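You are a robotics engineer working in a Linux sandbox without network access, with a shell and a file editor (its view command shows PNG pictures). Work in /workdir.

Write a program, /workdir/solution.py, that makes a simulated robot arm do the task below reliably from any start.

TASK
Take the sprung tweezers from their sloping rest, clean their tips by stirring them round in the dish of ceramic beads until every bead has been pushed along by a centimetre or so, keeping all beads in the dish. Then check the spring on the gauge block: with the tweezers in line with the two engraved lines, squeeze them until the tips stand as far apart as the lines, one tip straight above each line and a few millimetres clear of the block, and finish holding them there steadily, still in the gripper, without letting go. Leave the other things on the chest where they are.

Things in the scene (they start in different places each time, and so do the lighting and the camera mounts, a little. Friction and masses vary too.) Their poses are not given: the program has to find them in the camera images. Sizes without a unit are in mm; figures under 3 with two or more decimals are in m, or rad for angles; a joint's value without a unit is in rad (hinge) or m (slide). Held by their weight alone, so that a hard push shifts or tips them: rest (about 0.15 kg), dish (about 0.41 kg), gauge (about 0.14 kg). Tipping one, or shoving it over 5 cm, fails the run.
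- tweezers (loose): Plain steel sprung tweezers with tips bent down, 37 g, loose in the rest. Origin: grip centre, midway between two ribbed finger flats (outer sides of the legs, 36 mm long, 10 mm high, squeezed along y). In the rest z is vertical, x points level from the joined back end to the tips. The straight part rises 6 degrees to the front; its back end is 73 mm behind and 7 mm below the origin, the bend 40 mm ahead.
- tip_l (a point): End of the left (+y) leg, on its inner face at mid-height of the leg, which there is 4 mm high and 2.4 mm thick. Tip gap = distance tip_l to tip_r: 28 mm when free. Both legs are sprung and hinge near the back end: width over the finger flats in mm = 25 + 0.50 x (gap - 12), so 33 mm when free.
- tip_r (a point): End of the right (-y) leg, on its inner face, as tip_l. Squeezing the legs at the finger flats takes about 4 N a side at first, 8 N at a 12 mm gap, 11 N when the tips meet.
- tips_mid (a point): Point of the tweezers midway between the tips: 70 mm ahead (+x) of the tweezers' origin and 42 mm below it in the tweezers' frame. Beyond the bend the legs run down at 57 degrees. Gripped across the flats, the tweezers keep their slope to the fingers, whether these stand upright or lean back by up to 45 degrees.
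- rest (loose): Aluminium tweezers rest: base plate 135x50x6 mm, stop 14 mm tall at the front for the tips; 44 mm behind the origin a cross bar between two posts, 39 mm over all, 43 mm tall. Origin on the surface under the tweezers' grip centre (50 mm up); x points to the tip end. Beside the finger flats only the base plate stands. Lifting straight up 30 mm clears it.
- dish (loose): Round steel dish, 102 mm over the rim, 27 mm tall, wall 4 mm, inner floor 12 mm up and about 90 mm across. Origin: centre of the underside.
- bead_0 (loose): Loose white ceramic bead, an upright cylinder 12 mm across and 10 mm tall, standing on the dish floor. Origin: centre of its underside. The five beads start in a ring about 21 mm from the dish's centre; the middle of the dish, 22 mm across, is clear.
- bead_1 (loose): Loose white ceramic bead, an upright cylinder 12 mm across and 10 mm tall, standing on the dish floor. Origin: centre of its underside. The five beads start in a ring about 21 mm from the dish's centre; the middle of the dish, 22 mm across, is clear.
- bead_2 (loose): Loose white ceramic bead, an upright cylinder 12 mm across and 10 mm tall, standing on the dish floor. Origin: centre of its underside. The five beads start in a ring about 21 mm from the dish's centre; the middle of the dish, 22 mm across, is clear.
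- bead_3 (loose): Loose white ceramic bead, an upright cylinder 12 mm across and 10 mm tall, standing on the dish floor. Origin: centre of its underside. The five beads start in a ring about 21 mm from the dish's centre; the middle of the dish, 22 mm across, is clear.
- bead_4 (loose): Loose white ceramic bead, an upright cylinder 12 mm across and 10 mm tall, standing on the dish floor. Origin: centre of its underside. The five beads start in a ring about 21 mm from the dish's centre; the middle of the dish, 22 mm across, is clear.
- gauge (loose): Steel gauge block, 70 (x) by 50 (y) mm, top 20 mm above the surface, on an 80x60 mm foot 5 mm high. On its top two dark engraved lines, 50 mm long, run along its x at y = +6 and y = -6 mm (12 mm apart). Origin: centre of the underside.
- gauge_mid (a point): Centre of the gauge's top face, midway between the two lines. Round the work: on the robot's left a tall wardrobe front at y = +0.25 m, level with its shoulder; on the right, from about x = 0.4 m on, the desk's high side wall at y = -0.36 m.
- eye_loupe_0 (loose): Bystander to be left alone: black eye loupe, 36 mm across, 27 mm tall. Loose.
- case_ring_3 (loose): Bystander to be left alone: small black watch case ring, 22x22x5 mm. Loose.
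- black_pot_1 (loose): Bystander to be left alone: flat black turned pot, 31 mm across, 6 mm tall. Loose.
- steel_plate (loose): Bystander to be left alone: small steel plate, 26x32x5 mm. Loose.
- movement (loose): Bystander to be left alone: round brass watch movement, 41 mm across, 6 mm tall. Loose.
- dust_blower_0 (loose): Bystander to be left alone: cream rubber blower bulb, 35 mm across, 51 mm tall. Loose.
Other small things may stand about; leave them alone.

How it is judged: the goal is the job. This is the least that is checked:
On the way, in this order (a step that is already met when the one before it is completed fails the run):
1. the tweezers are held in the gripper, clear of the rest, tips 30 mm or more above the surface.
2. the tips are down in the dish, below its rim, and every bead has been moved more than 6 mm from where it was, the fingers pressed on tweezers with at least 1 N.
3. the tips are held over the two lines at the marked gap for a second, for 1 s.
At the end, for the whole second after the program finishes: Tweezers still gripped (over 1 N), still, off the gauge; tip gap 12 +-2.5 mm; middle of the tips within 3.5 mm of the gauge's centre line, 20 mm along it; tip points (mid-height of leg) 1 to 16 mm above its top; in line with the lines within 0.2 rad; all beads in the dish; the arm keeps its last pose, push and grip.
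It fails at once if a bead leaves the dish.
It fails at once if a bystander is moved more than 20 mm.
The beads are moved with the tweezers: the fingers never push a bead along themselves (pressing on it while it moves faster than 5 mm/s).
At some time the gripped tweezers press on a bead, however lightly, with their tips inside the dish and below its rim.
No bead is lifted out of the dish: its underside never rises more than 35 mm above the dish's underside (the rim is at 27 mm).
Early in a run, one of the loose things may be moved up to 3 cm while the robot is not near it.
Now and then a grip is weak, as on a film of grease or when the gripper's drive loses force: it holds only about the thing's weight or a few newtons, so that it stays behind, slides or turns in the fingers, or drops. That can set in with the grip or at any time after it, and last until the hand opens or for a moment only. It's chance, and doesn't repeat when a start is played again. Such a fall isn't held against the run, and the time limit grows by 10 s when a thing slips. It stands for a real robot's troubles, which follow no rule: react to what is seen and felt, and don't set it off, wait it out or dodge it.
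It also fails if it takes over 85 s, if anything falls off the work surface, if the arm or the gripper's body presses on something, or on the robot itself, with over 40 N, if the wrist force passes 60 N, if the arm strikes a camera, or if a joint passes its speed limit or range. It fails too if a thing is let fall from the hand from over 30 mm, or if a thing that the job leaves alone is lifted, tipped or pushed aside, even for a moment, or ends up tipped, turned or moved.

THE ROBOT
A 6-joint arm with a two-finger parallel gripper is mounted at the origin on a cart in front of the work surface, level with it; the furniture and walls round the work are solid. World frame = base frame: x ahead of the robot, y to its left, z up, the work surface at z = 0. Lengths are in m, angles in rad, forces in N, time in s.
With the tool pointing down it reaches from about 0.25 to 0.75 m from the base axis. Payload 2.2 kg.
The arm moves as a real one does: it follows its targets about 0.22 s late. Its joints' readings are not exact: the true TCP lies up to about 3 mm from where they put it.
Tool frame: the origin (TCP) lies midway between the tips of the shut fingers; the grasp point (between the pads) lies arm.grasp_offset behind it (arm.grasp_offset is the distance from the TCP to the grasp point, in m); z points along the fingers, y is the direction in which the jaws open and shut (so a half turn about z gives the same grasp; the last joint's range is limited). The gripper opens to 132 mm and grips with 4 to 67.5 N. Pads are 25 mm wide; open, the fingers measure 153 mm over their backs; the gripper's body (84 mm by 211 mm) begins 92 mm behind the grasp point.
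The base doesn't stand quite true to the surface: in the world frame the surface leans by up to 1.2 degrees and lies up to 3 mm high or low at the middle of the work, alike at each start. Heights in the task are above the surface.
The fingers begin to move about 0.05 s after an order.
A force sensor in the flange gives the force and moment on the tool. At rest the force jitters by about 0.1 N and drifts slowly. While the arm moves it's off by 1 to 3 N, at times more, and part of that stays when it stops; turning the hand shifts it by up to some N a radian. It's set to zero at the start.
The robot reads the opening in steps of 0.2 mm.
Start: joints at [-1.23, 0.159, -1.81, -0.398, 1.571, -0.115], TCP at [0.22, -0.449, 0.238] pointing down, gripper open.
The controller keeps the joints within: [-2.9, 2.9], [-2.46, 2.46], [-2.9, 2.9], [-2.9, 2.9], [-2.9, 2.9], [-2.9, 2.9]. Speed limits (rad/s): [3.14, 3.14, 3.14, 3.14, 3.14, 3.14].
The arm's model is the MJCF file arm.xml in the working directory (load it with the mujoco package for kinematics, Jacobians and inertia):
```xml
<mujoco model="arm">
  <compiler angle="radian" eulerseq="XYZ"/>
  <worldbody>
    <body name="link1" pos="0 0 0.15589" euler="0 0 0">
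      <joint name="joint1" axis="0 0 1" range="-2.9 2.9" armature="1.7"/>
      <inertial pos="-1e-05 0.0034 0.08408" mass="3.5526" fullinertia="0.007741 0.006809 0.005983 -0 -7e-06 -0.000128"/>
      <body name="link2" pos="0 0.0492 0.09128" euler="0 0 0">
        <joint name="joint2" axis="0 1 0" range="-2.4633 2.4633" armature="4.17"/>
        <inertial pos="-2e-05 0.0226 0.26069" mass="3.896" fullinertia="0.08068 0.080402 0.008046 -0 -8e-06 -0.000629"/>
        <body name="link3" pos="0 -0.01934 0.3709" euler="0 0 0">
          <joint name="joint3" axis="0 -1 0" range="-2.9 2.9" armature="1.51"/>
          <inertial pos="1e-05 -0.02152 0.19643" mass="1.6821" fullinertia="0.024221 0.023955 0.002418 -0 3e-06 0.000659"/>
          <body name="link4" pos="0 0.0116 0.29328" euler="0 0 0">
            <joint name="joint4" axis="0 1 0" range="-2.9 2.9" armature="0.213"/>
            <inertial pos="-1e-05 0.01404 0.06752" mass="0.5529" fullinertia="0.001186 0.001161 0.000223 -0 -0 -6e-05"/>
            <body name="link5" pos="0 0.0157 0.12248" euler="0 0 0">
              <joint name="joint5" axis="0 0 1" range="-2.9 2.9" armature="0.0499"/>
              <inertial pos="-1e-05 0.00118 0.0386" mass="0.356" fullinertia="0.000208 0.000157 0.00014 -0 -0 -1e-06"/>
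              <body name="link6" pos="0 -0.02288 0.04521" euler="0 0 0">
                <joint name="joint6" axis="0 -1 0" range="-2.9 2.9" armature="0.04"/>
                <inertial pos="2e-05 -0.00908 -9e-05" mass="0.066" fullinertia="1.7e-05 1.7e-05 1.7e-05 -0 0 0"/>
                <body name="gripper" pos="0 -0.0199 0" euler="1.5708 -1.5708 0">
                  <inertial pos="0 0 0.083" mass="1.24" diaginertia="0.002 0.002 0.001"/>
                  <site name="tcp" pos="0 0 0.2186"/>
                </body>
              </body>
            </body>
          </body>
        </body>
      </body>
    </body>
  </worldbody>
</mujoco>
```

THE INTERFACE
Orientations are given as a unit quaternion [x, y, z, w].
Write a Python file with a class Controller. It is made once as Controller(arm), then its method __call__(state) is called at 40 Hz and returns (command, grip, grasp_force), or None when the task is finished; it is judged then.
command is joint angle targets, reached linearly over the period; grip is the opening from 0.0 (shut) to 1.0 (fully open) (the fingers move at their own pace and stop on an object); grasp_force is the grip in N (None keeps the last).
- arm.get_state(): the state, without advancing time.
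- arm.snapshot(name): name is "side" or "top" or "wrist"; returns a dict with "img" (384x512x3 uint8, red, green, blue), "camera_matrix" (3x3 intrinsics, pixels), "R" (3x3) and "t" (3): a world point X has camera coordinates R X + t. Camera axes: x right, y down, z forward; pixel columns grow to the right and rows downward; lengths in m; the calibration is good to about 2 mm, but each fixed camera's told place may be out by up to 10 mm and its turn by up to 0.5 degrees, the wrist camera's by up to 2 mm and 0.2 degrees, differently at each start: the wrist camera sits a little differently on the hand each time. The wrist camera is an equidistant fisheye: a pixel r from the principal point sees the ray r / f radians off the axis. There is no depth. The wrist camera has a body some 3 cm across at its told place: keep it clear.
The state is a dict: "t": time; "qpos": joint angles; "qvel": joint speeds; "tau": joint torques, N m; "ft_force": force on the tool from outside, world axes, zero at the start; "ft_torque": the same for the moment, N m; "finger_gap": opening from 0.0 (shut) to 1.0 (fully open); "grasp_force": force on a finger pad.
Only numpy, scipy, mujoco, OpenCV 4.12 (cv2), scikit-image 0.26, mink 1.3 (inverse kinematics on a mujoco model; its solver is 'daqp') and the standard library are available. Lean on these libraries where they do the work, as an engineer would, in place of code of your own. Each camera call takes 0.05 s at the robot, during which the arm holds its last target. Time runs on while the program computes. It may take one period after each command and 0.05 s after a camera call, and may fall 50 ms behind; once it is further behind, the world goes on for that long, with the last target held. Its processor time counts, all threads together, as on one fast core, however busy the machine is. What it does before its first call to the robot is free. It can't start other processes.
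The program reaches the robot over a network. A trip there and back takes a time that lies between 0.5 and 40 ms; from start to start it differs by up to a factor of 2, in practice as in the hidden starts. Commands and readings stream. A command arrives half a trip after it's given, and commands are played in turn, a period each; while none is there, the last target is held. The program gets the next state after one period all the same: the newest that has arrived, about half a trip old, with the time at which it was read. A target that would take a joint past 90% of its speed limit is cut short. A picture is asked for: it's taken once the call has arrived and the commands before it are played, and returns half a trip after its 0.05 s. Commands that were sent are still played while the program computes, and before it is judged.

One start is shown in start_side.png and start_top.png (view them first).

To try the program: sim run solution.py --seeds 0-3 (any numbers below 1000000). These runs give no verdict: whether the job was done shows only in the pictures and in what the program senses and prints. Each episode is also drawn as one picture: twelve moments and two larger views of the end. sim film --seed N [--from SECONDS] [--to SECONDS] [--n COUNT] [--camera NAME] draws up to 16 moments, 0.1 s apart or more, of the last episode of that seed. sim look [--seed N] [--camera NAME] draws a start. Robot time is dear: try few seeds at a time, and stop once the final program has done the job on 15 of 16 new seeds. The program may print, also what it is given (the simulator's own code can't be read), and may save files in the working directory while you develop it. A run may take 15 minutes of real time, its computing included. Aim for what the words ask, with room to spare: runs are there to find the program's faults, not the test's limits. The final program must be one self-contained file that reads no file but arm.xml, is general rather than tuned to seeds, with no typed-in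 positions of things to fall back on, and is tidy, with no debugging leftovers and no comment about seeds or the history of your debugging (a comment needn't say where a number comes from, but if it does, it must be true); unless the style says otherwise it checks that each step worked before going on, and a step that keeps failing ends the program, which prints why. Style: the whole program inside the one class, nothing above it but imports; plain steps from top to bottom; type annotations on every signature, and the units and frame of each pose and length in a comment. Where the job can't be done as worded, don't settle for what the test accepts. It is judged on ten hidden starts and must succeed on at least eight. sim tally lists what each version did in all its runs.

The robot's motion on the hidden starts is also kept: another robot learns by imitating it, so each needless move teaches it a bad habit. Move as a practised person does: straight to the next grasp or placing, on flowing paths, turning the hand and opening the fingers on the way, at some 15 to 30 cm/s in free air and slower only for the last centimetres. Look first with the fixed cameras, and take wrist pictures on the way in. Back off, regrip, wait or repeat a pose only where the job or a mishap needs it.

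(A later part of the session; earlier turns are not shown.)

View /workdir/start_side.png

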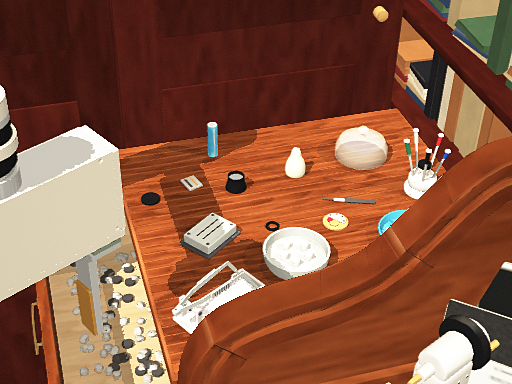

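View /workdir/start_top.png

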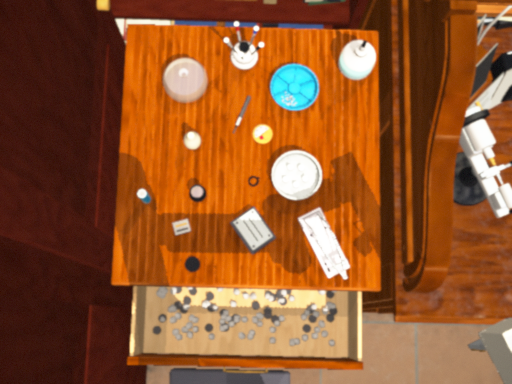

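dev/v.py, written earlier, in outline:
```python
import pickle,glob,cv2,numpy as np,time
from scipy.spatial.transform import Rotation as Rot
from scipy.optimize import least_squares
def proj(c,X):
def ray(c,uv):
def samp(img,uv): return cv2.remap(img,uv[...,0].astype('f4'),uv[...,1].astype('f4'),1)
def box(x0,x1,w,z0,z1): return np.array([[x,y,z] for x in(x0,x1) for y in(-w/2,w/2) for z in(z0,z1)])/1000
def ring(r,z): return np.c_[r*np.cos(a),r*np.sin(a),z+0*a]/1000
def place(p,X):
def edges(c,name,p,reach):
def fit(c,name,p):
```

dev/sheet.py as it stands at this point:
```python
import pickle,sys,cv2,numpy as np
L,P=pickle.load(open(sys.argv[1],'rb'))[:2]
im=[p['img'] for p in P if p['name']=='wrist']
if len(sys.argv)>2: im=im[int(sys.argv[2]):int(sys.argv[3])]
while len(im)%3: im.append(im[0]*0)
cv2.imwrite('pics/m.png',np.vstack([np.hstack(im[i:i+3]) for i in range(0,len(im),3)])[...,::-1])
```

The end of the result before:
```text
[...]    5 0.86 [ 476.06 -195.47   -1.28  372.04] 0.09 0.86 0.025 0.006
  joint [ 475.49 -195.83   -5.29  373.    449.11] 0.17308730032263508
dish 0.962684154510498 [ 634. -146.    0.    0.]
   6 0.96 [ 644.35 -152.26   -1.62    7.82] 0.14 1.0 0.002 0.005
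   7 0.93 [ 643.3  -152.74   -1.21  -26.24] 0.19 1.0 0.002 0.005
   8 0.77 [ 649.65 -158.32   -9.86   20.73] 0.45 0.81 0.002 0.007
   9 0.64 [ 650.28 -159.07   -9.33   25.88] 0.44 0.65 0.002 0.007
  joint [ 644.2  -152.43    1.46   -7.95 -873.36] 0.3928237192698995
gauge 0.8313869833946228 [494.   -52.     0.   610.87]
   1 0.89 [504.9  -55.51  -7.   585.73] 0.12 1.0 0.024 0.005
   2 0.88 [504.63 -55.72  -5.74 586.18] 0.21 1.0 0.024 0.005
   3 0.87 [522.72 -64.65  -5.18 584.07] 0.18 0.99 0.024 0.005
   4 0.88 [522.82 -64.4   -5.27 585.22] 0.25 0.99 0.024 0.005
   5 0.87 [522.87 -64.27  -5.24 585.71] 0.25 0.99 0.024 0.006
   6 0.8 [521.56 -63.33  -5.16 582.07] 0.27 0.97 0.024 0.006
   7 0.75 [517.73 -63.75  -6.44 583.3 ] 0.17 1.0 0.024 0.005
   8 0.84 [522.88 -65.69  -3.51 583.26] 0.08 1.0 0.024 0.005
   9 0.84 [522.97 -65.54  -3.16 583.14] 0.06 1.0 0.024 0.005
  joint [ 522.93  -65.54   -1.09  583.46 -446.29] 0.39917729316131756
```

```bash
cd /workdir; cat > dev/v2.py <<'E'
import sys;sys.path.insert(0,'dev')
from v import *
rows=[]
for f in sorted(glob.glob('data/ex_*')):
    L,P=pickle.load(open(f,'rb'));row=[]
    for name,ids in dict(rest=[1,2,3,4,5],dish=[6,7,8,9],gauge=[3,4,5,8,9]).items():
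        s,p0=find(P[0],name,(.55,-.05),.4);obs=[]
        for i in ids:
            s,p=find(P[i],name,p0,.14);p,r,fr,o=fit(P[i],name,p);obs.append(o)
            if i==ids[-2]:
                c=P[i];uv=proj(c,place(p,o[1]));m=uv.mean(0).astype(int);x0,y0=np.clip(m-80,0,[352,224])
                im=cv2.resize(c['img'][y0:y0+160,x0:x0+160],None,fx=4,fy=4,interpolation=cv2.INTER_CUBIC)
                for a_,b_ in zip(uv,o[3]):
                    cv2.circle(im,tuple(((a_-[x0,y0]+.5)*4).astype(int)),1,(0,255,0),-1);cv2.circle(im,tuple(((b_-[x0,y0]+.5)*4).astype(int)),1,(0,0,255),-1)
                row.append(im)
        def shape(X,s):
            X=X.copy()
            if name=='rest':
                X[:,0]+=s[0]*(X[:,0]<-.0559);X[:,1]*=1+s[1]/.025;X[:,2]+=s[2]*(X[:,2]>.01)
            if name=='dish':
                X[:,:2]*=(1+np.where(X[:,2]>.02,s[0]/.051,s[1]/.049))[:,None]
            if name=='gauge':
                X[:,0]*=1+s[0]/.04;X[:,1]*=1+s[1]/.03
            return X
        def res(q):
            R=Rot.from_rotvec([q[7],q[8],0]).as_matrix()
            return np.concatenate([((proj(c,place(np.r_[0,0,0,q[3]],shape(X,q[4:7]))@R.T+q[:3])-e)*n).sum(1) for c,X,n,e in obs]+[q[4:7]*10])
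        r=least_squares(res,np.r_[p,0,0,0,0,0],loss='cauchy',f_scale=.5,x_scale=1e-3)
        print(name,r.x*1000,np.median(abs(r.fun)))
    rows.append(np.hstack(row))
cv2.imwrite('pics/m.png',np.vstack(rows)[...,::-1])
E
OMP_NUM_THREADS=1 python dev/v2.py
```

View /workdir/pics/m.png

```text
rest [ 446.54 -202.57   10.85  571.81    0.66   -0.67  -16.27   -7.79   12.71] 0.1964997530468181
dish [ 638.09 -165.39    1.44   17.26   -0.1    -1.37    0.    -22.24    9.57] 0.3495388544383226
gauge [505.45 -63.29   0.75 592.51  -0.44  -0.35   0.    20.49  -9.16] 0.28562468860283236
rest [ 475.73 -195.59   -5.89  372.59   -4.12    0.46    0.32   28.08   31.15] 0.1629295838444738
dish [ 643.92 -152.49    0.73    4.33   -0.47   -1.47   -0.     -4.41   21.95] 0.3125979203525202
gauge [523.12 -65.6   -2.87 582.38  -0.12  -0.3   -0.   -38.33 -34.83] 0.1949511742247933
```

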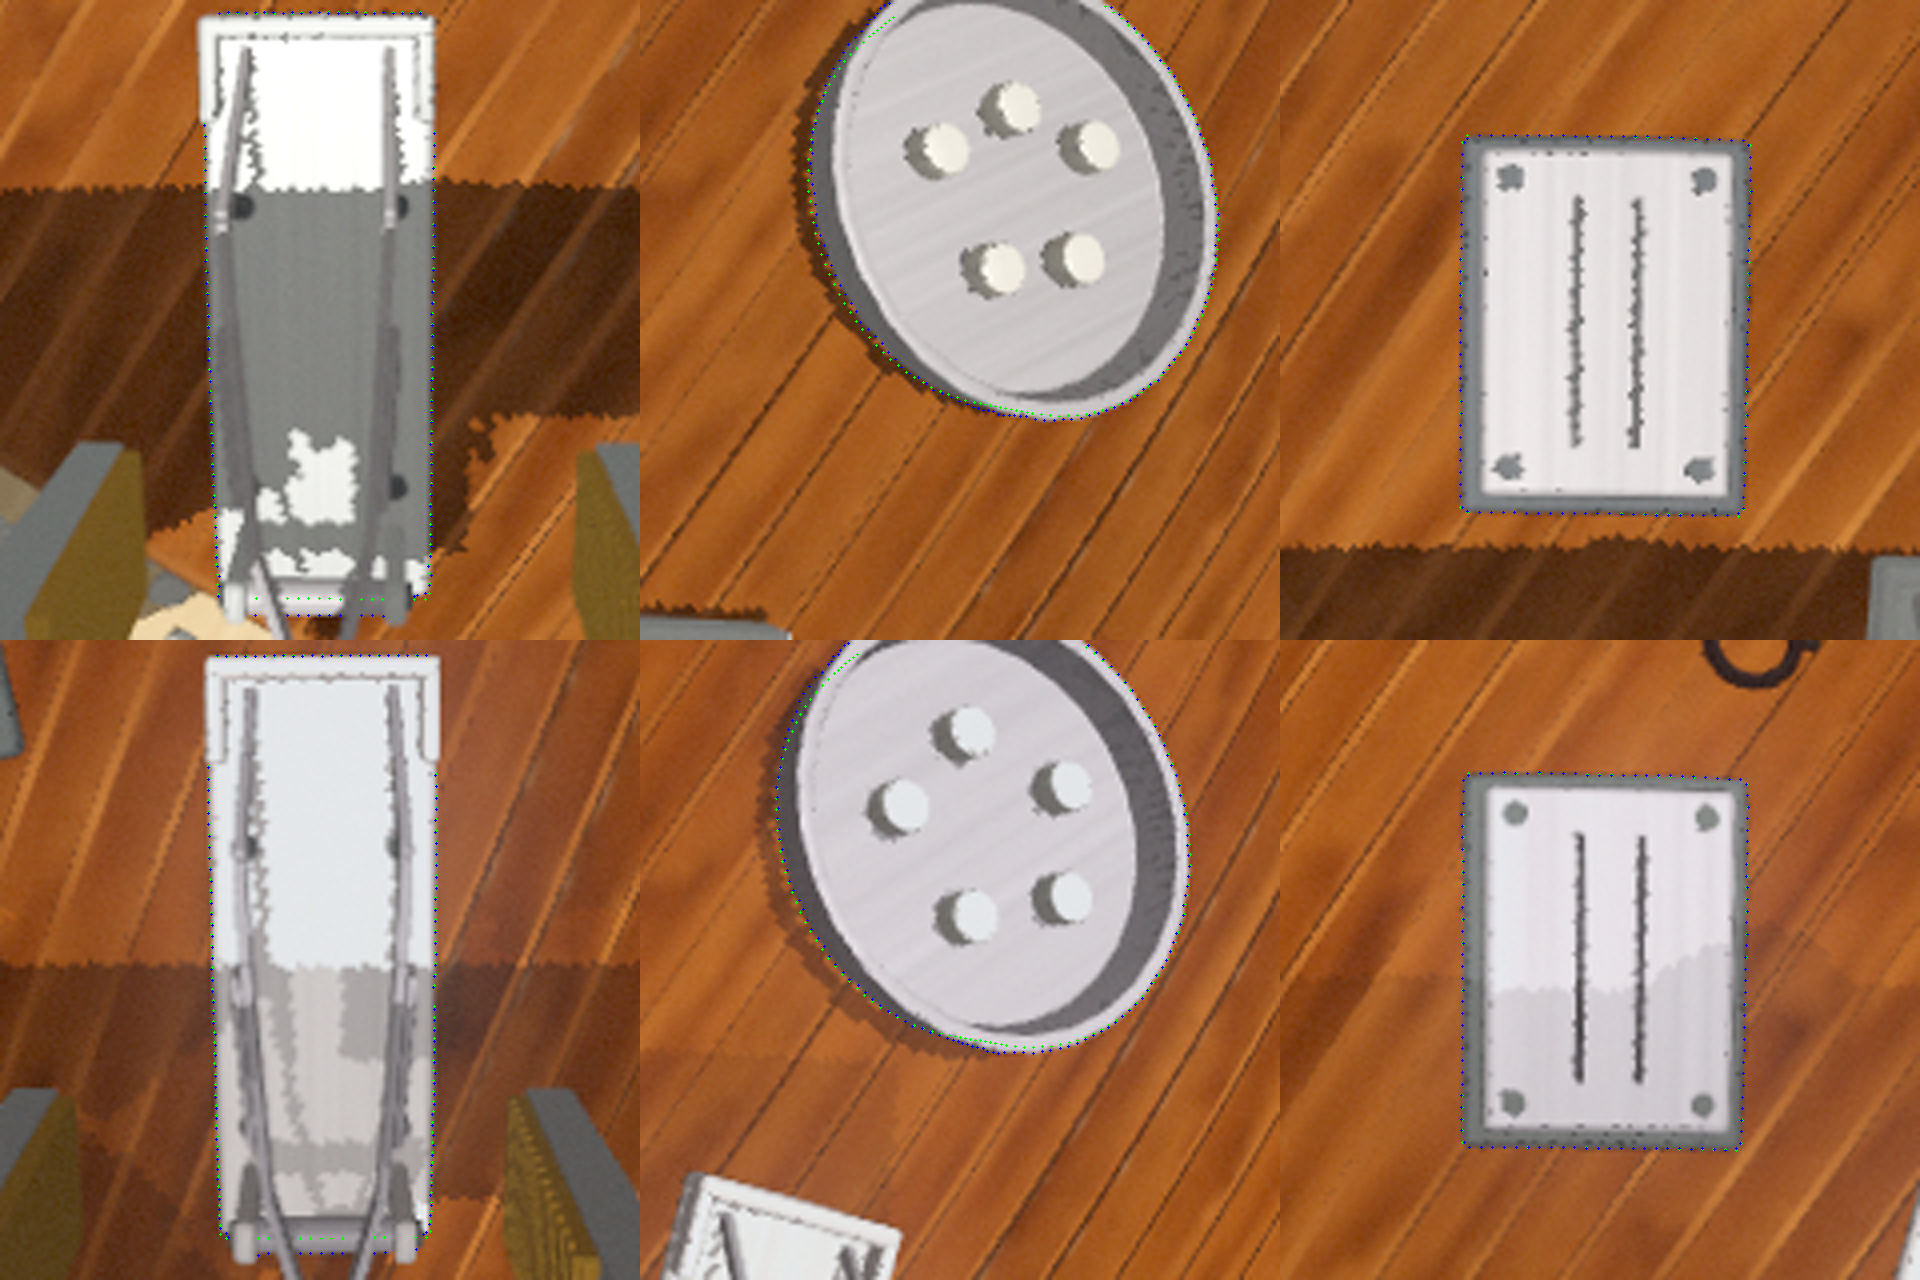

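```bash
cd /workdir; cat > dev/v3.py <<'E'
import sys;sys.path.insert(0,'dev')
from v import *
import v
v.M['dish']=np.r_[ring(51,27),ring(51,25),ring(47.6,0)]
for f in sorted(glob.glob('data/ex_*')):
    L,P=pickle.load(open(f,'rb'));O={};p0s=[]
    for name,ids in dict(rest=[1,2,3,4,5],dish=[6,7,8,9],gauge=[3,4,5,8,9]).items():
        s,p0=find(P[0],name,(.55,-.05),.4);obs=[]
        for i in ids:
            s,p=find(P[i],name,p0,.14);p,r,fr,o=fit(P[i],name,p)
            c,X,n,e=o
            k=(X[:,0]>-.05) if name=='rest' else (e[:,1]>3)&(e[:,0]<508)
            obs.append((c,X[k],n[k],e[k]));print(name,i,p*1000,round(r,2))
        O[name]=obs;p0s.append(p)
    def res(q,wt):
        out=[];R=Rot.from_rotvec([q[12],q[13],0]).as_matrix();dR=Rot.from_rotvec(q[17:20]).as_matrix()
        for j,name in enumerate(O):
            p=q[4*j:4*j+4]
            for c,X,n,e in O[name]:
                if name=='dish': X=X*np.where(X[:,2:]<.01,[1+q[24]/.0476,1+q[24]/.0476,1],1)
                W=place(np.r_[0,0,0,p[3]],X)@R.T+p[:3]
                Pc=(W@c['R'].T+c['t']+q[14:17])@dR.T
                r=np.hypot(Pc[:,0],Pc[:,1]);th=np.arctan2(r,Pc[:,2]);K=c['camera_matrix']
                uv=Pc[:,:2]*(th*(1+q[20]+q[21]*th**2)/r)[:,None]*K[0,0]+K[:2,2]
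                out.append(((uv-e)*n).sum(1)+q[22]*100)
        nz=R[:,2]; out.append([(q[4:7]-q[:3])@nz*3000,(q[8:11]-q[:3])@nz*3000,q[7],q[23]])
        out.append(q[14:17]*1000);out.append(q[17:20]*500);out.append(q[20:23]*wt)
        return np.concatenate(out)
    for wt in ([1e5,1e5,1e5],[1e5,1e5,1],[1,1e5,1],[1e5,1,1],[1,1,1]):
        r=least_squares(res,np.r_[np.ravel(p0s),np.zeros(13)],loss='soft_l1',f_scale=.3,x_scale=1e-3,args=(np.array(wt),));q=r.x*1000
        print('z',q[[2,6,10]],'tilt',q[12:14],'mount',q[14:20],'f,k1,bias',q[20:23],'dish',q[24:],round(r.cost,1),np.median(abs(r.fun)).round(3))
E
OMP_NUM_THREADS=1 python dev/v3.py
```

```text
rest 1 [ 445.41 -203.27    1.3   570.25] 0.1
rest 2 [ 445.74 -202.71    4.93  572.22] 0.14
rest 3 [ 446.15 -202.34    4.33  571.93] 0.11
rest 4 [ 446.36 -202.28    3.01  570.67] 0.11
rest 5 [ 446.43 -202.23    1.72  571.28] 0.1
dish 6 [ 638.2  -164.83    0.77   24.31] 0.12
dish 7 [ 638.11 -165.09    1.25   -7.21] 0.17
dish 8 [ 639.21 -168.33   -1.71   28.42] 0.33
dish 9 [ 641.82 -170.95   -4.33  -39.56] 0.59
gauge 3 [505.47 -62.06  -3.16 594.92] 0.16
gauge 4 [505.58 -61.8   -3.42 595.43] 0.23
gauge 5 [505.72 -61.7   -3.08 594.  ] 0.21
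gauge 8 [505.06 -63.5   -0.91 592.8 ] 0.06
gauge 9 [505.24 -63.46  -1.02 593.15] 0.07
z [ 1.24  1.46 -1.59] tilt [-16.77  -4.54] mount [ 4.77 -0.68 -1.15 -2.65 -5.25  9.61] f,k1,bias [-0. -0. -0.] dish [-0.85] 98.2 0.182
z [ 4.46  1.66 -0.38] tilt [-2.46  5.77] mount [ 6.21 -0.91 -1.56 -3.   -4.18  9.72] f,k1,bias [-0.   -0.   -3.77] dish [-0.59] 86.5 0.186
z [ 4.57  1.69 -0.55] tilt [-4.2   1.73] mount [ 6.45 -0.34 -3.34 -0.86 -4.35  9.71] f,k1,bias [-5.77 -0.   -3.81] dish [-0.56] 85.7 0.193
z [ 3.69  1.72 -0.75] tilt [-3.17 -4.65] mount [ 6.22 -0.19 -2.48 -1.54 -3.42  9.94] f,k1,bias [ 0.   -7.34 -3.87] dish [-0.51] 82.6 0.184
z [ 2.95  1.63 -0.77] tilt [-0.84 -3.93] mount [ 5.82 -0.61 -0.18 -4.03 -2.58 10.08] f,k1,bias [  9.73 -12.32  -3.91] dish [-0.5] 81.5 0.174
rest 1 [ 475.23 -196.41   -1.57  372.07] 0.1
rest 2 [ 475.46 -195.85    1.43  373.14] 0.14
rest 3 [ 475.74 -195.59    1.18  373.31] 0.12
rest 4 [ 475.88 -195.54   -0.2   372.44] 0.09
rest 5 [ 476.06 -195.47   -1.28  372.04] 0.09
dish 6 [ 644.35 -152.26   -1.62    7.82] 0.14
dish 7 [ 643.46 -152.69   -1.08    5.78] 0.17
dish 8 [ 646.48 -155.6    -5.07   34.87] 0.41
dish 9 [ 648.17 -157.19   -6.64   81.74] 0.49
gauge 3 [522.72 -64.65  -5.18 584.07] 0.18
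gauge 4 [522.82 -64.4   -5.27 585.22] 0.25
gauge 5 [522.87 -64.27  -5.24 585.71] 0.25
gauge 8 [522.88 -65.69  -3.51 583.26] 0.08
gauge 9 [522.97 -65.54  -3.16 583.14] 0.06
z [ 1.66  1.57 -0.1 ] tilt [-5.91 -1.15] mount [ 3.28 -0.14  2.97 -1.24 -0.85  9.75] f,k1,bias [-0. -0. -0.] dish [-1.28] 84.3 0.171
z [4.1  1.67 0.37] tilt [1.09 6.26] mount [ 4.8  -1.23  1.62 -1.83 -2.17 11.34] f,k1,bias [-0.   -0.   -3.32] dish [-0.92] 74.9 0.161
z [4.51 1.81 0.57] tilt [-1.34  1.62] mount [ 4.81 -0.89  0.45 -0.5  -2.03 11.45] f,k1,bias [-4.73 -0.   -3.44] dish [-0.91] 74.2 0.162
z [3.78 1.77 0.22] tilt [-1.52 -1.68] mount [ 4.57 -0.96  1.14 -1.2  -1.4  11.22] f,k1,bias [ 0.   -5.19 -3.5 ] dish [-0.86] 73.1 0.17
z [3.51 1.74 0.1 ] tilt [-0.87 -1.33] mount [ 4.5  -1.07  1.6  -1.75 -1.29 11.17] f,k1,bias [ 2.29 -6.41 -3.48] dish [-0.84] 73.0 0.169
```

```bash
cd /workdir; cat > dev/v4.py <<'E'
import sys;sys.path.insert(0,'dev')
from v import *
rows=[]
for f,p in zip(sorted(glob.glob('data/ex_*')),([446.4,-202.3,4.4,571.3],[476.0,-195.5,2.5,372.2])):
    L,P=pickle.load(open(f,'rb'));p=np.array(p)/1000
    for i in (1,5):
        X,Y=np.meshgrid(np.arange(-85,90,.1),np.arange(-20,20,.1))
        Z=np.interp(X,[-90,40,70,100],[50-9.4,54.2,8,8])+3*(X<70)
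        im=cv2.remap(P[i]['img'],*proj(P[i],place(p,np.stack([X,Y,Z],-1)/1000)).astype('f4').transpose(2,0,1),cv2.INTER_CUBIC)
        for x in range(-80,90,10):
            for y in range(-20,20,5): cv2.circle(im,((x+85)*10,(y+20)*10),3 if x==0 or y==0 else 2,(0,0,255),-1)
        rows.append(im)
cv2.imwrite('pics/m.png',np.vstack(rows)[...,::-1])
L,P=pickle.load(open(sorted(glob.glob('data/ex_*'))[0],'rb'))
D=[pickle.load(open(f,'rb')) for f in sorted(glob.glob('data/start*'))]
cv2.imwrite('pics/m2.png',np.hstack([cv2.resize(D[0]['side']['img'][240:340,155:265],None,fx=7,fy=7,interpolation=cv2.INTER_CUBIC),cv2.resize(P[8]['img'][145:295,305:415],(513,700),interpolation=cv2.INTER_CUBIC)])[...,::-1])
E
python dev/v4.py
```

View /workdir/pics/m.png

View /workdir/pics/m2.png

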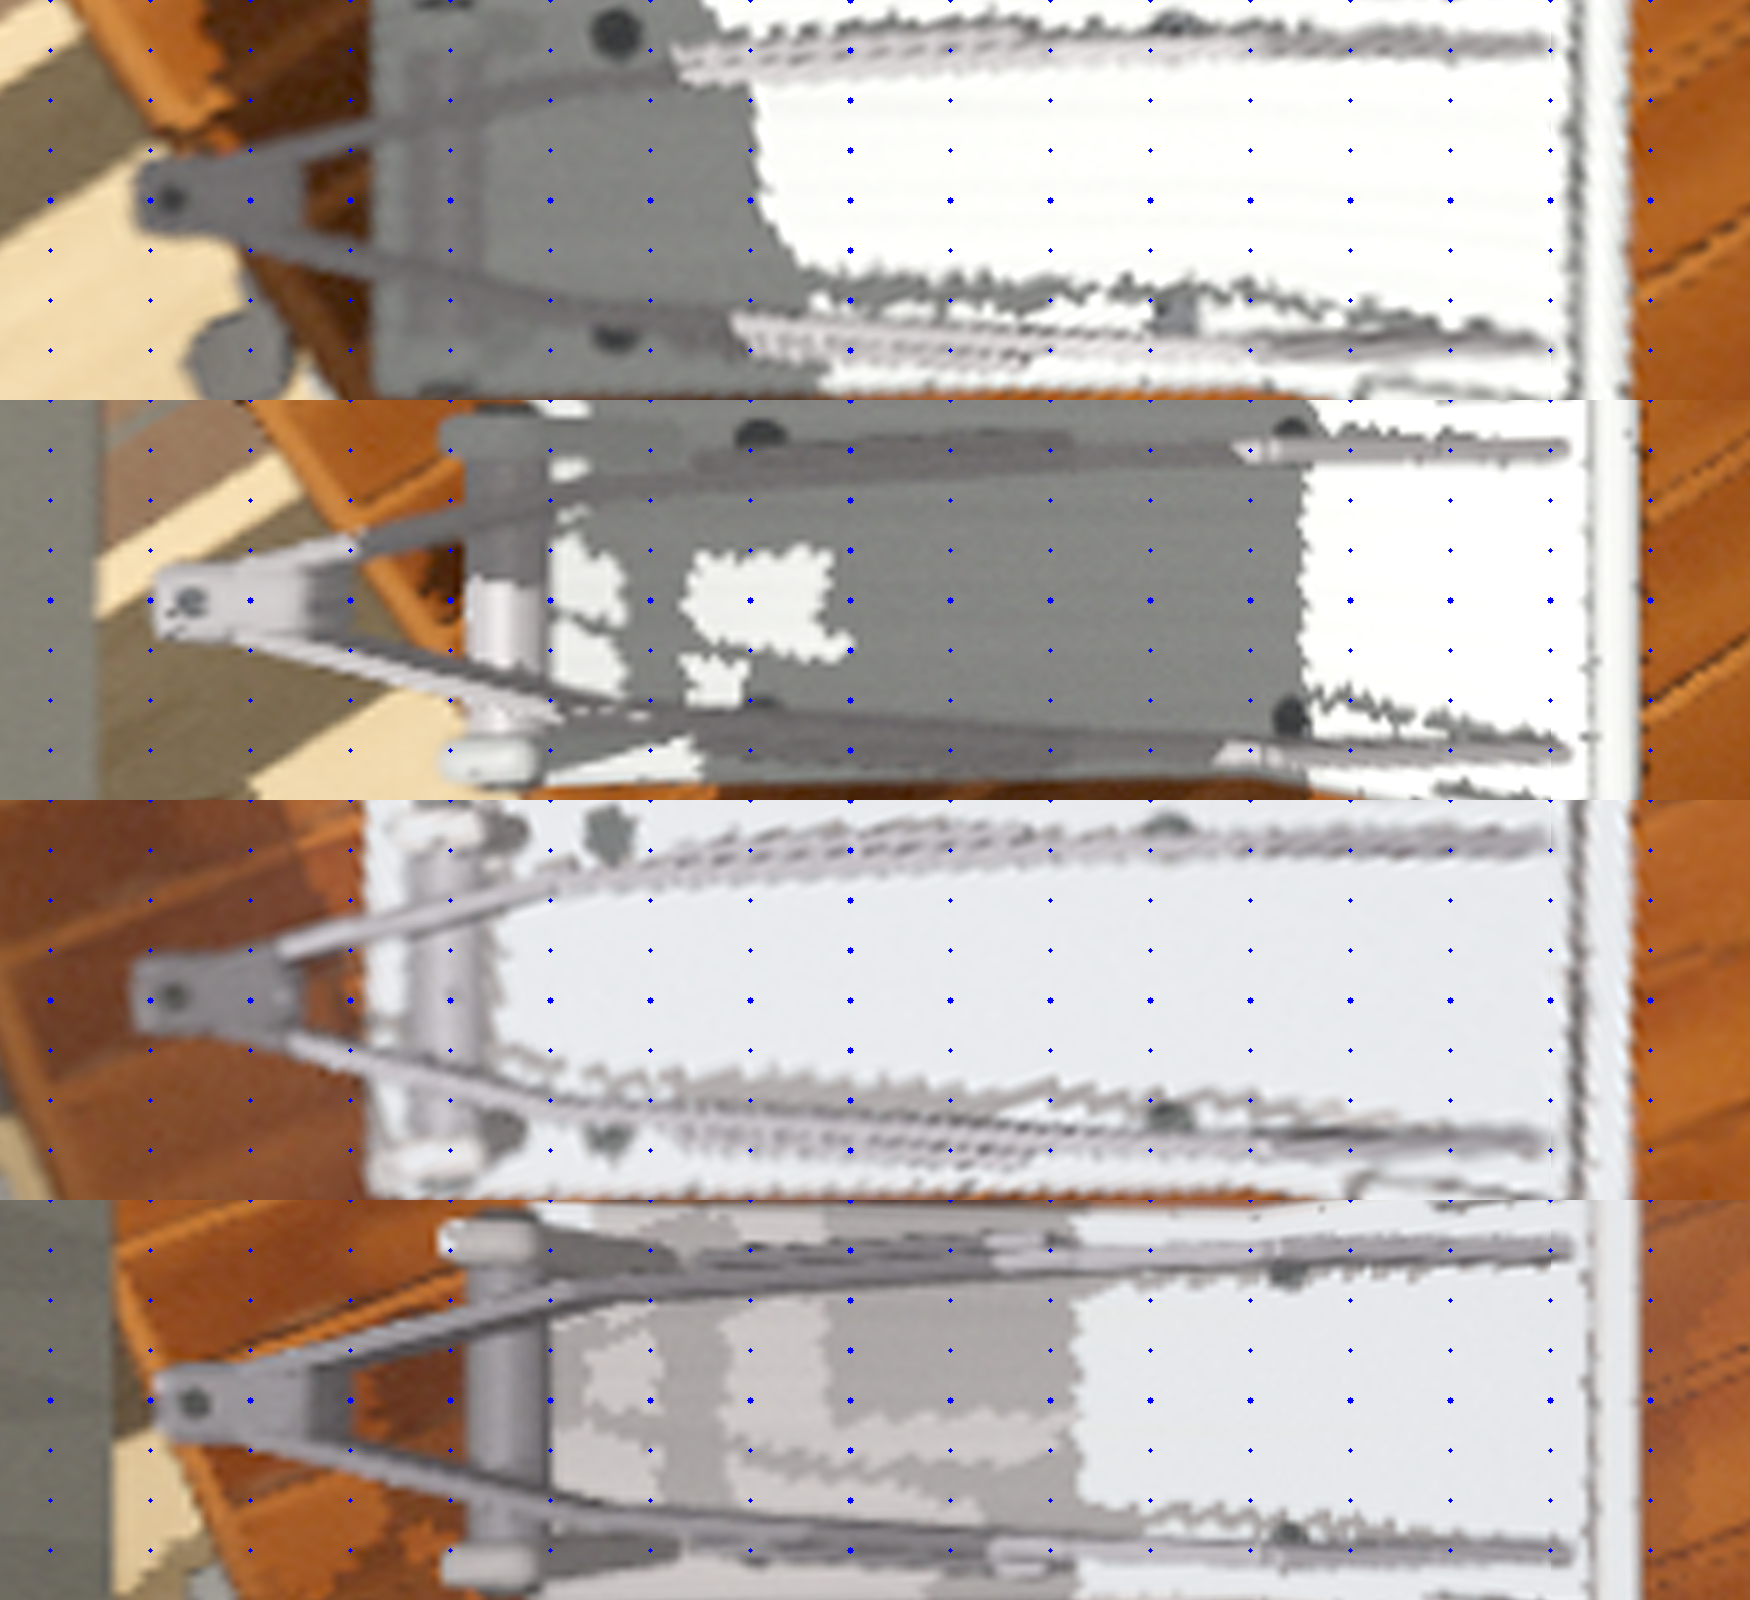

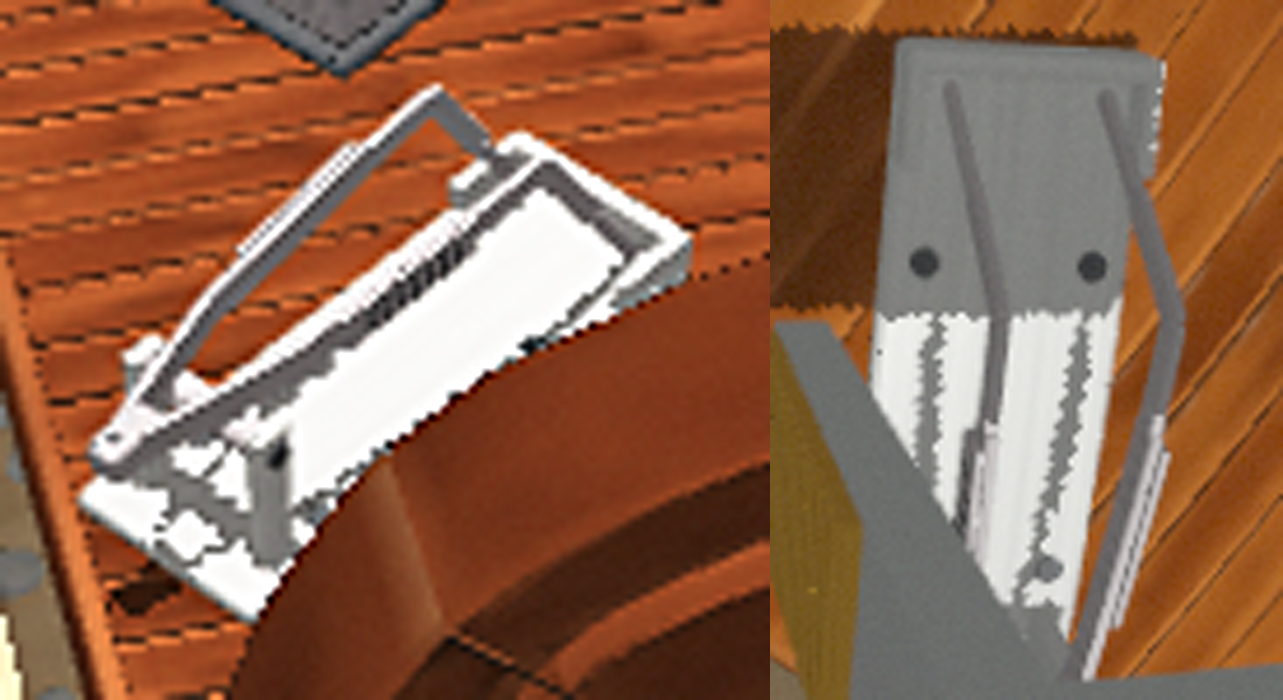

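```bash
cd /workdir; cat > dev/base.py <<'E'
from typing import Any, Generator
import cv2, mujoco, numpy as np
from scipy.optimize import least_squares
from scipy.spatial.transform import Rotation


class Controller:
    DT=0.025; STROKE=0.132
    TIPS=np.array([0.070,0,-0.042])
    def __init__(self, arm):
        cv2.setNumThreads(1)
        self.arm=arm; self.model=mujoco.MjModel.from_xml_path('arm.xml'); self.data=mujoco.MjData(self.model)
        box=lambda x0,x1,w,z0,z1: np.array([[x,y,z] for x in(x0,x1) for y in(-w/2,w/2) for z in(z0,z1)])/1000
        a=np.linspace(0,2*np.pi,48,endpoint=False)
        ring=lambda r,z: np.c_[r*np.cos(a),r*np.sin(a),z+0*a]/1000
        self.shapes=dict(rest=np.r_[box(-57.5,77.5,50,0,6),box(57.5,77.5,50,6,14)],gauge=np.r_[box(-40,40,60,0,5),box(-35,35,50,5,20)],dish=np.r_[ring(51,27),ring(51,25),ring(47.2,0)])
        self.templates={}
        t=np.arange(-30,31)*3.;U,V=np.meshgrid(t,t)
        for name in self.shapes:
            self.templates[name]=[]
            for an in ([0] if name=='dish' else np.radians(np.arange(-90,90,6))):
                x=U*np.cos(an)+V*np.sin(an);y=V*np.cos(an)-U*np.sin(an)
                d=np.hypot(x,y)-51 if name=='dish' else np.maximum(abs(x)-40,abs(y)-30) if name=='gauge' else np.maximum(abs(x-10)-67.5,abs(y)-25)
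                i=(d<0)&(d>-10);o=(d>0)&(d<10)
                self.templates[name].append((an,(i/i.sum()-o/o.sum()).astype('f4')))
        self.strokes=[];self.width=self.STROKE;self.force=20.;self.things={}
        self.steps=self.job()
    def __call__(self,state):
        self.state=state
        return next(self.steps,None)
    def rot(self,p): return Rotation.from_euler('ZY',p[3:5]).as_matrix()
    def place(self,p,X): return X@self.rot(p).T+p[:3]
    def fk(self,q):
        self.data.qpos[:]=q;mujoco.mj_kinematics(self.model,self.data)
        R=self.data.site_xmat[0].reshape(3,3)*[1,-1,-1]
        return self.data.site_xpos[0]+R[:,2]*self.arm.grasp_offset,R
    def hand(self):
        p,R=self.fk(self.state['qpos']);return np.r_[p,np.arctan2(R[1,0],R[0,0]),-np.arcsin(R[2,0])]
    def ik(self,pose):
        R=self.rot(pose);q=self.joints.copy();J=np.zeros((6,6))
        for _ in range(3):
            p,Rn=self.fk(q);mujoco.mj_comPos(self.model,self.data)
            mujoco.mj_jac(self.model,self.data,J[:3],J[3:],p,self.model.site_bodyid[0])
            q+=np.linalg.solve(J,np.r_[pose[:3]-p,Rotation.from_matrix(R@Rn.T).as_rotvec()])
        return q
    def go(self,pose,T):
        self.strokes.append([0,T,pose-self.goal]);self.goal=np.array(pose)
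    def tick(self,off=0):
        p=self.goal+off
        for k in self.strokes:
            k[0]+=self.DT;u=min(k[0]/k[1],1);p=p-k[2]*(1-u**3*(10-15*u+6*u*u))
        self.strokes=[k for k in self.strokes if k[0]<k[1]]
        self.joints=self.ik(p);yield self.joints,self.width/self.STROKE,self.force
    def play(self,T):
        for _ in range(round(T/self.DT)): yield from self.tick()
    def settle(self,tol=.001):
        while self.strokes: yield from self.tick()
        for _ in range(30):
            if np.linalg.norm(self.hand()[:3]-self.goal[:3])<tol: break
            yield from self.tick()
    def snap(self,name):
        c=self.arm.snapshot(name);c['name']=name;return c
    def proj(self,c,X):
        P=X@c['R'].T+c['t'];K=c['camera_matrix']
        if c['name']=='wrist':
            r=np.hypot(P[...,0],P[...,1])+1e-12; s=np.arctan2(r,P[...,2])/r
        else: s=1/P[...,2]
        return P[...,:2]*s[...,None]*K[0,0]+K[:2,2]
    def samp(self,c,uv): return cv2.remap(c['img'],uv.astype('f4'),None,1).astype('f4')
    def find(self,c,name,cen,R,yaw=None):
        g=np.arange(-R-.09,R+.091,.003);X,Y=np.meshgrid(cen[0]+g,cen[1]+g)
        f=self.samp(c,self.proj(c,np.stack([X,Y,0*X+dict(rest=.006,dish=.025,gauge=.01)[name]],-1)))
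        mk=((f[...,2]>0.72*f[...,0])&(f[...,0]>.7*f[...,2])&(f.max(-1)>40)).astype('f4');best=[-9]
        for an,T in self.templates[name]:
            if yaw is not None and name!='dish' and abs(np.sin(an-yaw))>.4: continue
            _,s,_,(u,v)=cv2.minMaxLoc(cv2.matchTemplate(mk,T,cv2.TM_CCORR))
            if s>best[0]: best=[s,np.array([X[v+30,u+30],Y[v+30,u+30],0,an,0])]
        return best
    def edges(self,c,name,p,reach):
        V=self.shapes[name];P=self.place(p,V)@c['R'].T+c['t']
        h=cv2.convexHull((P[:,:2]/P[:,2:]).astype('f4'),returnPoints=False).ravel()
        A=V[np.r_[h,h[0]]];s=np.r_[0,np.cumsum(np.linalg.norm(np.diff(A,axis=0),axis=1))]
        u=np.arange(0.001,s[-1]-.001,.002)
        X,X2=[np.stack([np.interp(w,s,A[:,i]) for i in range(3)],1) for w in(u,u+1e-4)]
        if name=='rest':
            keep=(X[:,0]>-.056)&((X[:,0]<.057)|(X[:,0]>.0774))
            X,X2=X[keep],X2[keep]
            sd=X[:,0]<.057; X[sd,2]=X2[sd,2]=np.where(X[sd,2]>.003,.006,0)
        uv=self.proj(c,self.place(p,X));t=self.proj(c,self.place(p,X2))-uv;n=np.c_[t[:,1],-t[:,0]];n/=np.linalg.norm(n,axis=1)[:,None]+1e-12
        n*=np.sign(((uv-uv.mean(0))*n).sum(1))[:,None]
        o=np.arange(-reach-2,reach+2.1,.5)
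        pr=self.samp(c,uv[:,None]+o[None,:,None]*n[:,None])
        w=pr[...,0]-pr[...,2]; ratio=w/(pr[...,0]+5)
        step=np.clip((ratio[:,6:]-.3)*5,0,1)*np.clip((.35-ratio[:,:-6])*5,0,1)*(ratio[:,5:-1]-ratio[:,1:-5])
        k=(step*(1-.3*np.abs(o[3:-3])/reach)).argmax(1);ok=step.max(1)>.15
        i=np.arange(len(X))[:,None]; idx=np.clip(k[:,None]+3+np.arange(-4,5),0,len(o)-1)
        g=np.maximum(np.diff(w[i,idx],axis=1),0)**2
        off=(g*(o[idx][:,1:]-.25)).sum(1)/(g.sum(1)+1e-9)
        return X[ok],n[ok],(uv+off[:,None]*n)[ok],ok.mean()
    def fit(self,c,name,p):
        for reach in(10,5,3):
            X,n,e,fr=self.edges(c,name,p,reach);p0=p[:4].copy()
            r=least_squares(lambda q:np.r_[((self.proj(c,self.place(np.r_[q,0],X))-e)*n).sum(1),(q-p0)*[1,1,20,.1]],p0,loss='cauchy',f_scale=reach/6,x_scale=[1e-3,1e-3,1e-3,.01],max_nfev=6)
            p=np.r_[r.x,0]
        return p,np.median(abs(r.fun)),fr
    def look(self,c,name):
        s,p=self.find(c,name,self.things[name],.06,self.things[name][3]);p,r,fr=self.fit(c,name,p)
        print(f"{self.state['t']:.2f}",name,np.round(p*1000,1),round(s,2),round(r,2),round(fr,2));self.things[name]=p;return p
    def tips_to(self,thing,local,yaw,pitch=0):
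        p=np.r_[0,0,0,yaw,pitch];p[:3]=self.place(thing,np.array(local))-self.place(p,self.tips);return p
    def flats(self,gap): return .025+.5*(gap-.012)
    def probe(self): yield from ()
    def job(self):
        self.joints=np.array(self.state['qpos']);self.goal=self.hand();up=np.array([0,0,1,0,0.])
        c=self.snap('top')
        for n in self.shapes: self.things[n]=self.find(c,n,(.52,-.05),.28)[1]
        self.width=.06
        self.go(self.things['rest']+up*.12,1.9);yield from self.play(1.5)
        r=self.look(self.snap('wrist'),'rest');self.go(r+up*.085,.8);yield from self.play(.65)
        r=self.look(self.snap('wrist'),'rest');self.go(r+up*.05,.7);yield from self.settle(.002)
        self.snap('wrist')
        self.width=self.flats(.005);yield from self.play(.5)
        self.tips=self.TIPS.copy();self.snap('wrist')
        self.go(self.goal+up*.04,.6);yield from self.play(.35)
        yaw=.2;tilt=.25
        self.go(self.tips_to(self.things['dish'],[0,0,.046],yaw,tilt),1.1);yield from self.play(.5)
        self.snap('wrist');yield from self.play(.2)
        self.look(self.snap('wrist'),'dish');yield from self.play(.3)
        d=self.look(self.snap('wrist'),'dish')
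        self.go(self.tips_to(d,[0,0,.04],yaw,tilt),.4);yield from self.play(.2)
        self.go(self.tips_to(d,[0,0,.017],yaw,tilt),.6);yield from self.settle(.002)
        yield from self.probe()
        T=5.
        for k in range(int(T/self.DT)+1):
            u=k*self.DT/T;a=2*np.pi*3*u;r=np.interp(u,[0,.12,.45,.6,.93,1],[0,.014,.018,.0245,.0245,.0])
            yield from self.tick(np.array([r*np.cos(a),r*np.sin(a),0,0,0]))
            if k in(100,190): self.snap('wrist')
        yield from self.play(.2);self.snap('wrist')
        self.go(self.goal+up*.028,.5);yield from self.play(.35)
        g=self.things['gauge'];self.go(self.tips_to(g,[0,0,.045],g[3]),1.3);yield from self.play(.5)
        self.snap('wrist');self.width=.025;yield from self.play(.35);self.snap('wrist');yield from self.play(.35)
        g=self.look(self.snap('wrist'),'gauge');self.go(self.tips_to(g,[0,0,.027],g[3]),.8);yield from self.settle()
        self.look(self.snap('wrist'),'gauge');self.snap('side')
        yield from self.probe()
        yield from self.play(1.2)
E
cat > dev/probe.py <<'E'
import sys,pickle,time,numpy as np
sys.path.insert(0,'/workdir/dev')
import base
class Controller(base.Controller):
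    def __init__(s,arm):
        s.log=[];s.pics=[];super().__init__(arm)
    def snap(s,n):
        c=super().snap(n);c['state']=s.arm.get_state();c['things']=dict(s.things);s.pics.append(c);return c
    def __call__(s,st):
        r=super().__call__(st)
        if r is None:
            f=f'/workdir/data/p_{time.time_ns()}.pkl';pickle.dump((s.log,s.pics),open(f,'wb'));print(f)
        else: s.log.append((st,r,s.hand()))
        return r
    def probe(s):
        yield from s.play(.5);F=[]
        for _ in range(10): yield from s.tick();F.append(s.state['ft_force'][2])
        f0=np.mean(F);o=np.zeros(5);tr=[];s.snap('wrist')
        for k in range(160):
            o[2]-=.0001;yield from s.tick(o);tr.append((s.place(s.hand(),s.tips)[2]*1000,s.state['ft_force'][2]-f0))
            if len(tr)>5 and np.mean([t[1] for t in tr[-4:]])>.7: break
        print('probe',np.round(tr[-30::2],2).tolist())
        for k in range(10): o*=.7;yield from s.tick(o)
        yield from s.play(.4);s.snap('wrist')
E
sim run dev/probe.py --seeds 3-4;  python dev/sheet.py $(ls data/p_* | head -1) 2 17
```

View /workdir/pics/m.png

```text
seed 3: ran (22.6 s)
  peaks (forces smoothed over 0.04 s; joint_speed as a share of its limit): {'wrist_N': 2.57, 'joint_speed': 0.36}
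  printed:
    1.57 rest [ 443.8 -206.5   23.5  574.8    0. ] 0.78 0.15 0.94
    2.30 rest [ 447.5 -201.5    2.7  571.7    0. ] 0.79 0.12 1.0
    5.11 dish [ 638.1 -165.8    0.7  -24.7    0. ] 0.54 0.1 0.6
    5.49 dish [ 637.7 -165.6    0.8    3.7    0. ] 0.92 0.12 0.98
    probe [[17.8, 0.21], [17.8, 0.01], [17.79, 0.06], [17.74, 0.24], [17.65, 0.04], [17.53, -0.03], [17.38, 0.07], [17.24, 0.36], [17.07, 0.33], [16.93, 0.67], [16.77, 0.75]]
    15.79 gauge [505.2 -63.4  -1.  592.1   0. ] 0.83 0.06 0.96
    16.97 gauge [505.3 -63.3  -0.6 592.5   0. ] 0.85 0.06 0.97
    probe [[24.76, -0.08], [24.6, -0.17], [24.47, -0.3], [24.32, -0.18], [24.17, -0.26], [24.03, -0.15], [23.88, 0.01], [23.73, -0.07], [23.59, 0.05], [23.44, -0.39], [23.29, -0.12], [23.04, -0.03], [22.6, -0.11], [22.2, 0.61], [21.93, 0.77]]
    /workdir/data/p_1799221314554455509.pkl
seed 4: ran (23.0 s)
  peaks (forces smoothed over 0.04 s; joint_speed as a share of its limit): {'wrist_N': 2.31, 'joint_speed': 0.36}
  printed:
    1.57 rest [ 473.6 -198.5   16.8  375.6    0. ] 0.84 0.15 0.96
    2.30 rest [ 477.4 -195.     0.   373.5    0. ] 0.81 0.09 0.99
    5.18 dish [ 644.2 -152.8   -1.9   -7.2    0. ] 0.62 0.11 0.64
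    5.57 dish [ 643.5 -152.8   -1.7    1.2    0. ] 0.94 0.14 0.98
    probe [[15.32, -0.02], [15.31, -0.15], [15.3, 0.07], [15.27, 0.23], [15.17, -0.21], [15.03, -0.06], [14.86, -0.25], [14.68, -0.48], [14.52, 0.1], [14.38, 0.26], [14.25, 0.28], [14.1, 0.39], [13.96, 1.23]]
    16.04 gauge [522.9 -65.5  -3.1 583.4   0. ] 0.81 0.06 0.97
    17.20 gauge [523.2 -65.3  -3.1 582.9   0. ] 0.83 0.06 0.97
    probe [[22.13, -0.05], [21.97, 0.26], [21.82, -0.39], [21.68, -0.05], [21.52, 0.08], [21.38, -0.01], [21.23, -0.07], [21.08, 0.06], [20.93, -0.23], [20.66, 0.01], [20.18, 0.03], [19.76, 0.24], [19.47, 0.35], [19.26, 0.88], [19.06, 0.86]]
    /workdir/data/p_1799221316354048170.pkl
seed 3 drawn, picture: /workdir/pics/film_8_3.png
seed 4 drawn, picture: /workdir/pics/film_8_4.png
2 run
```

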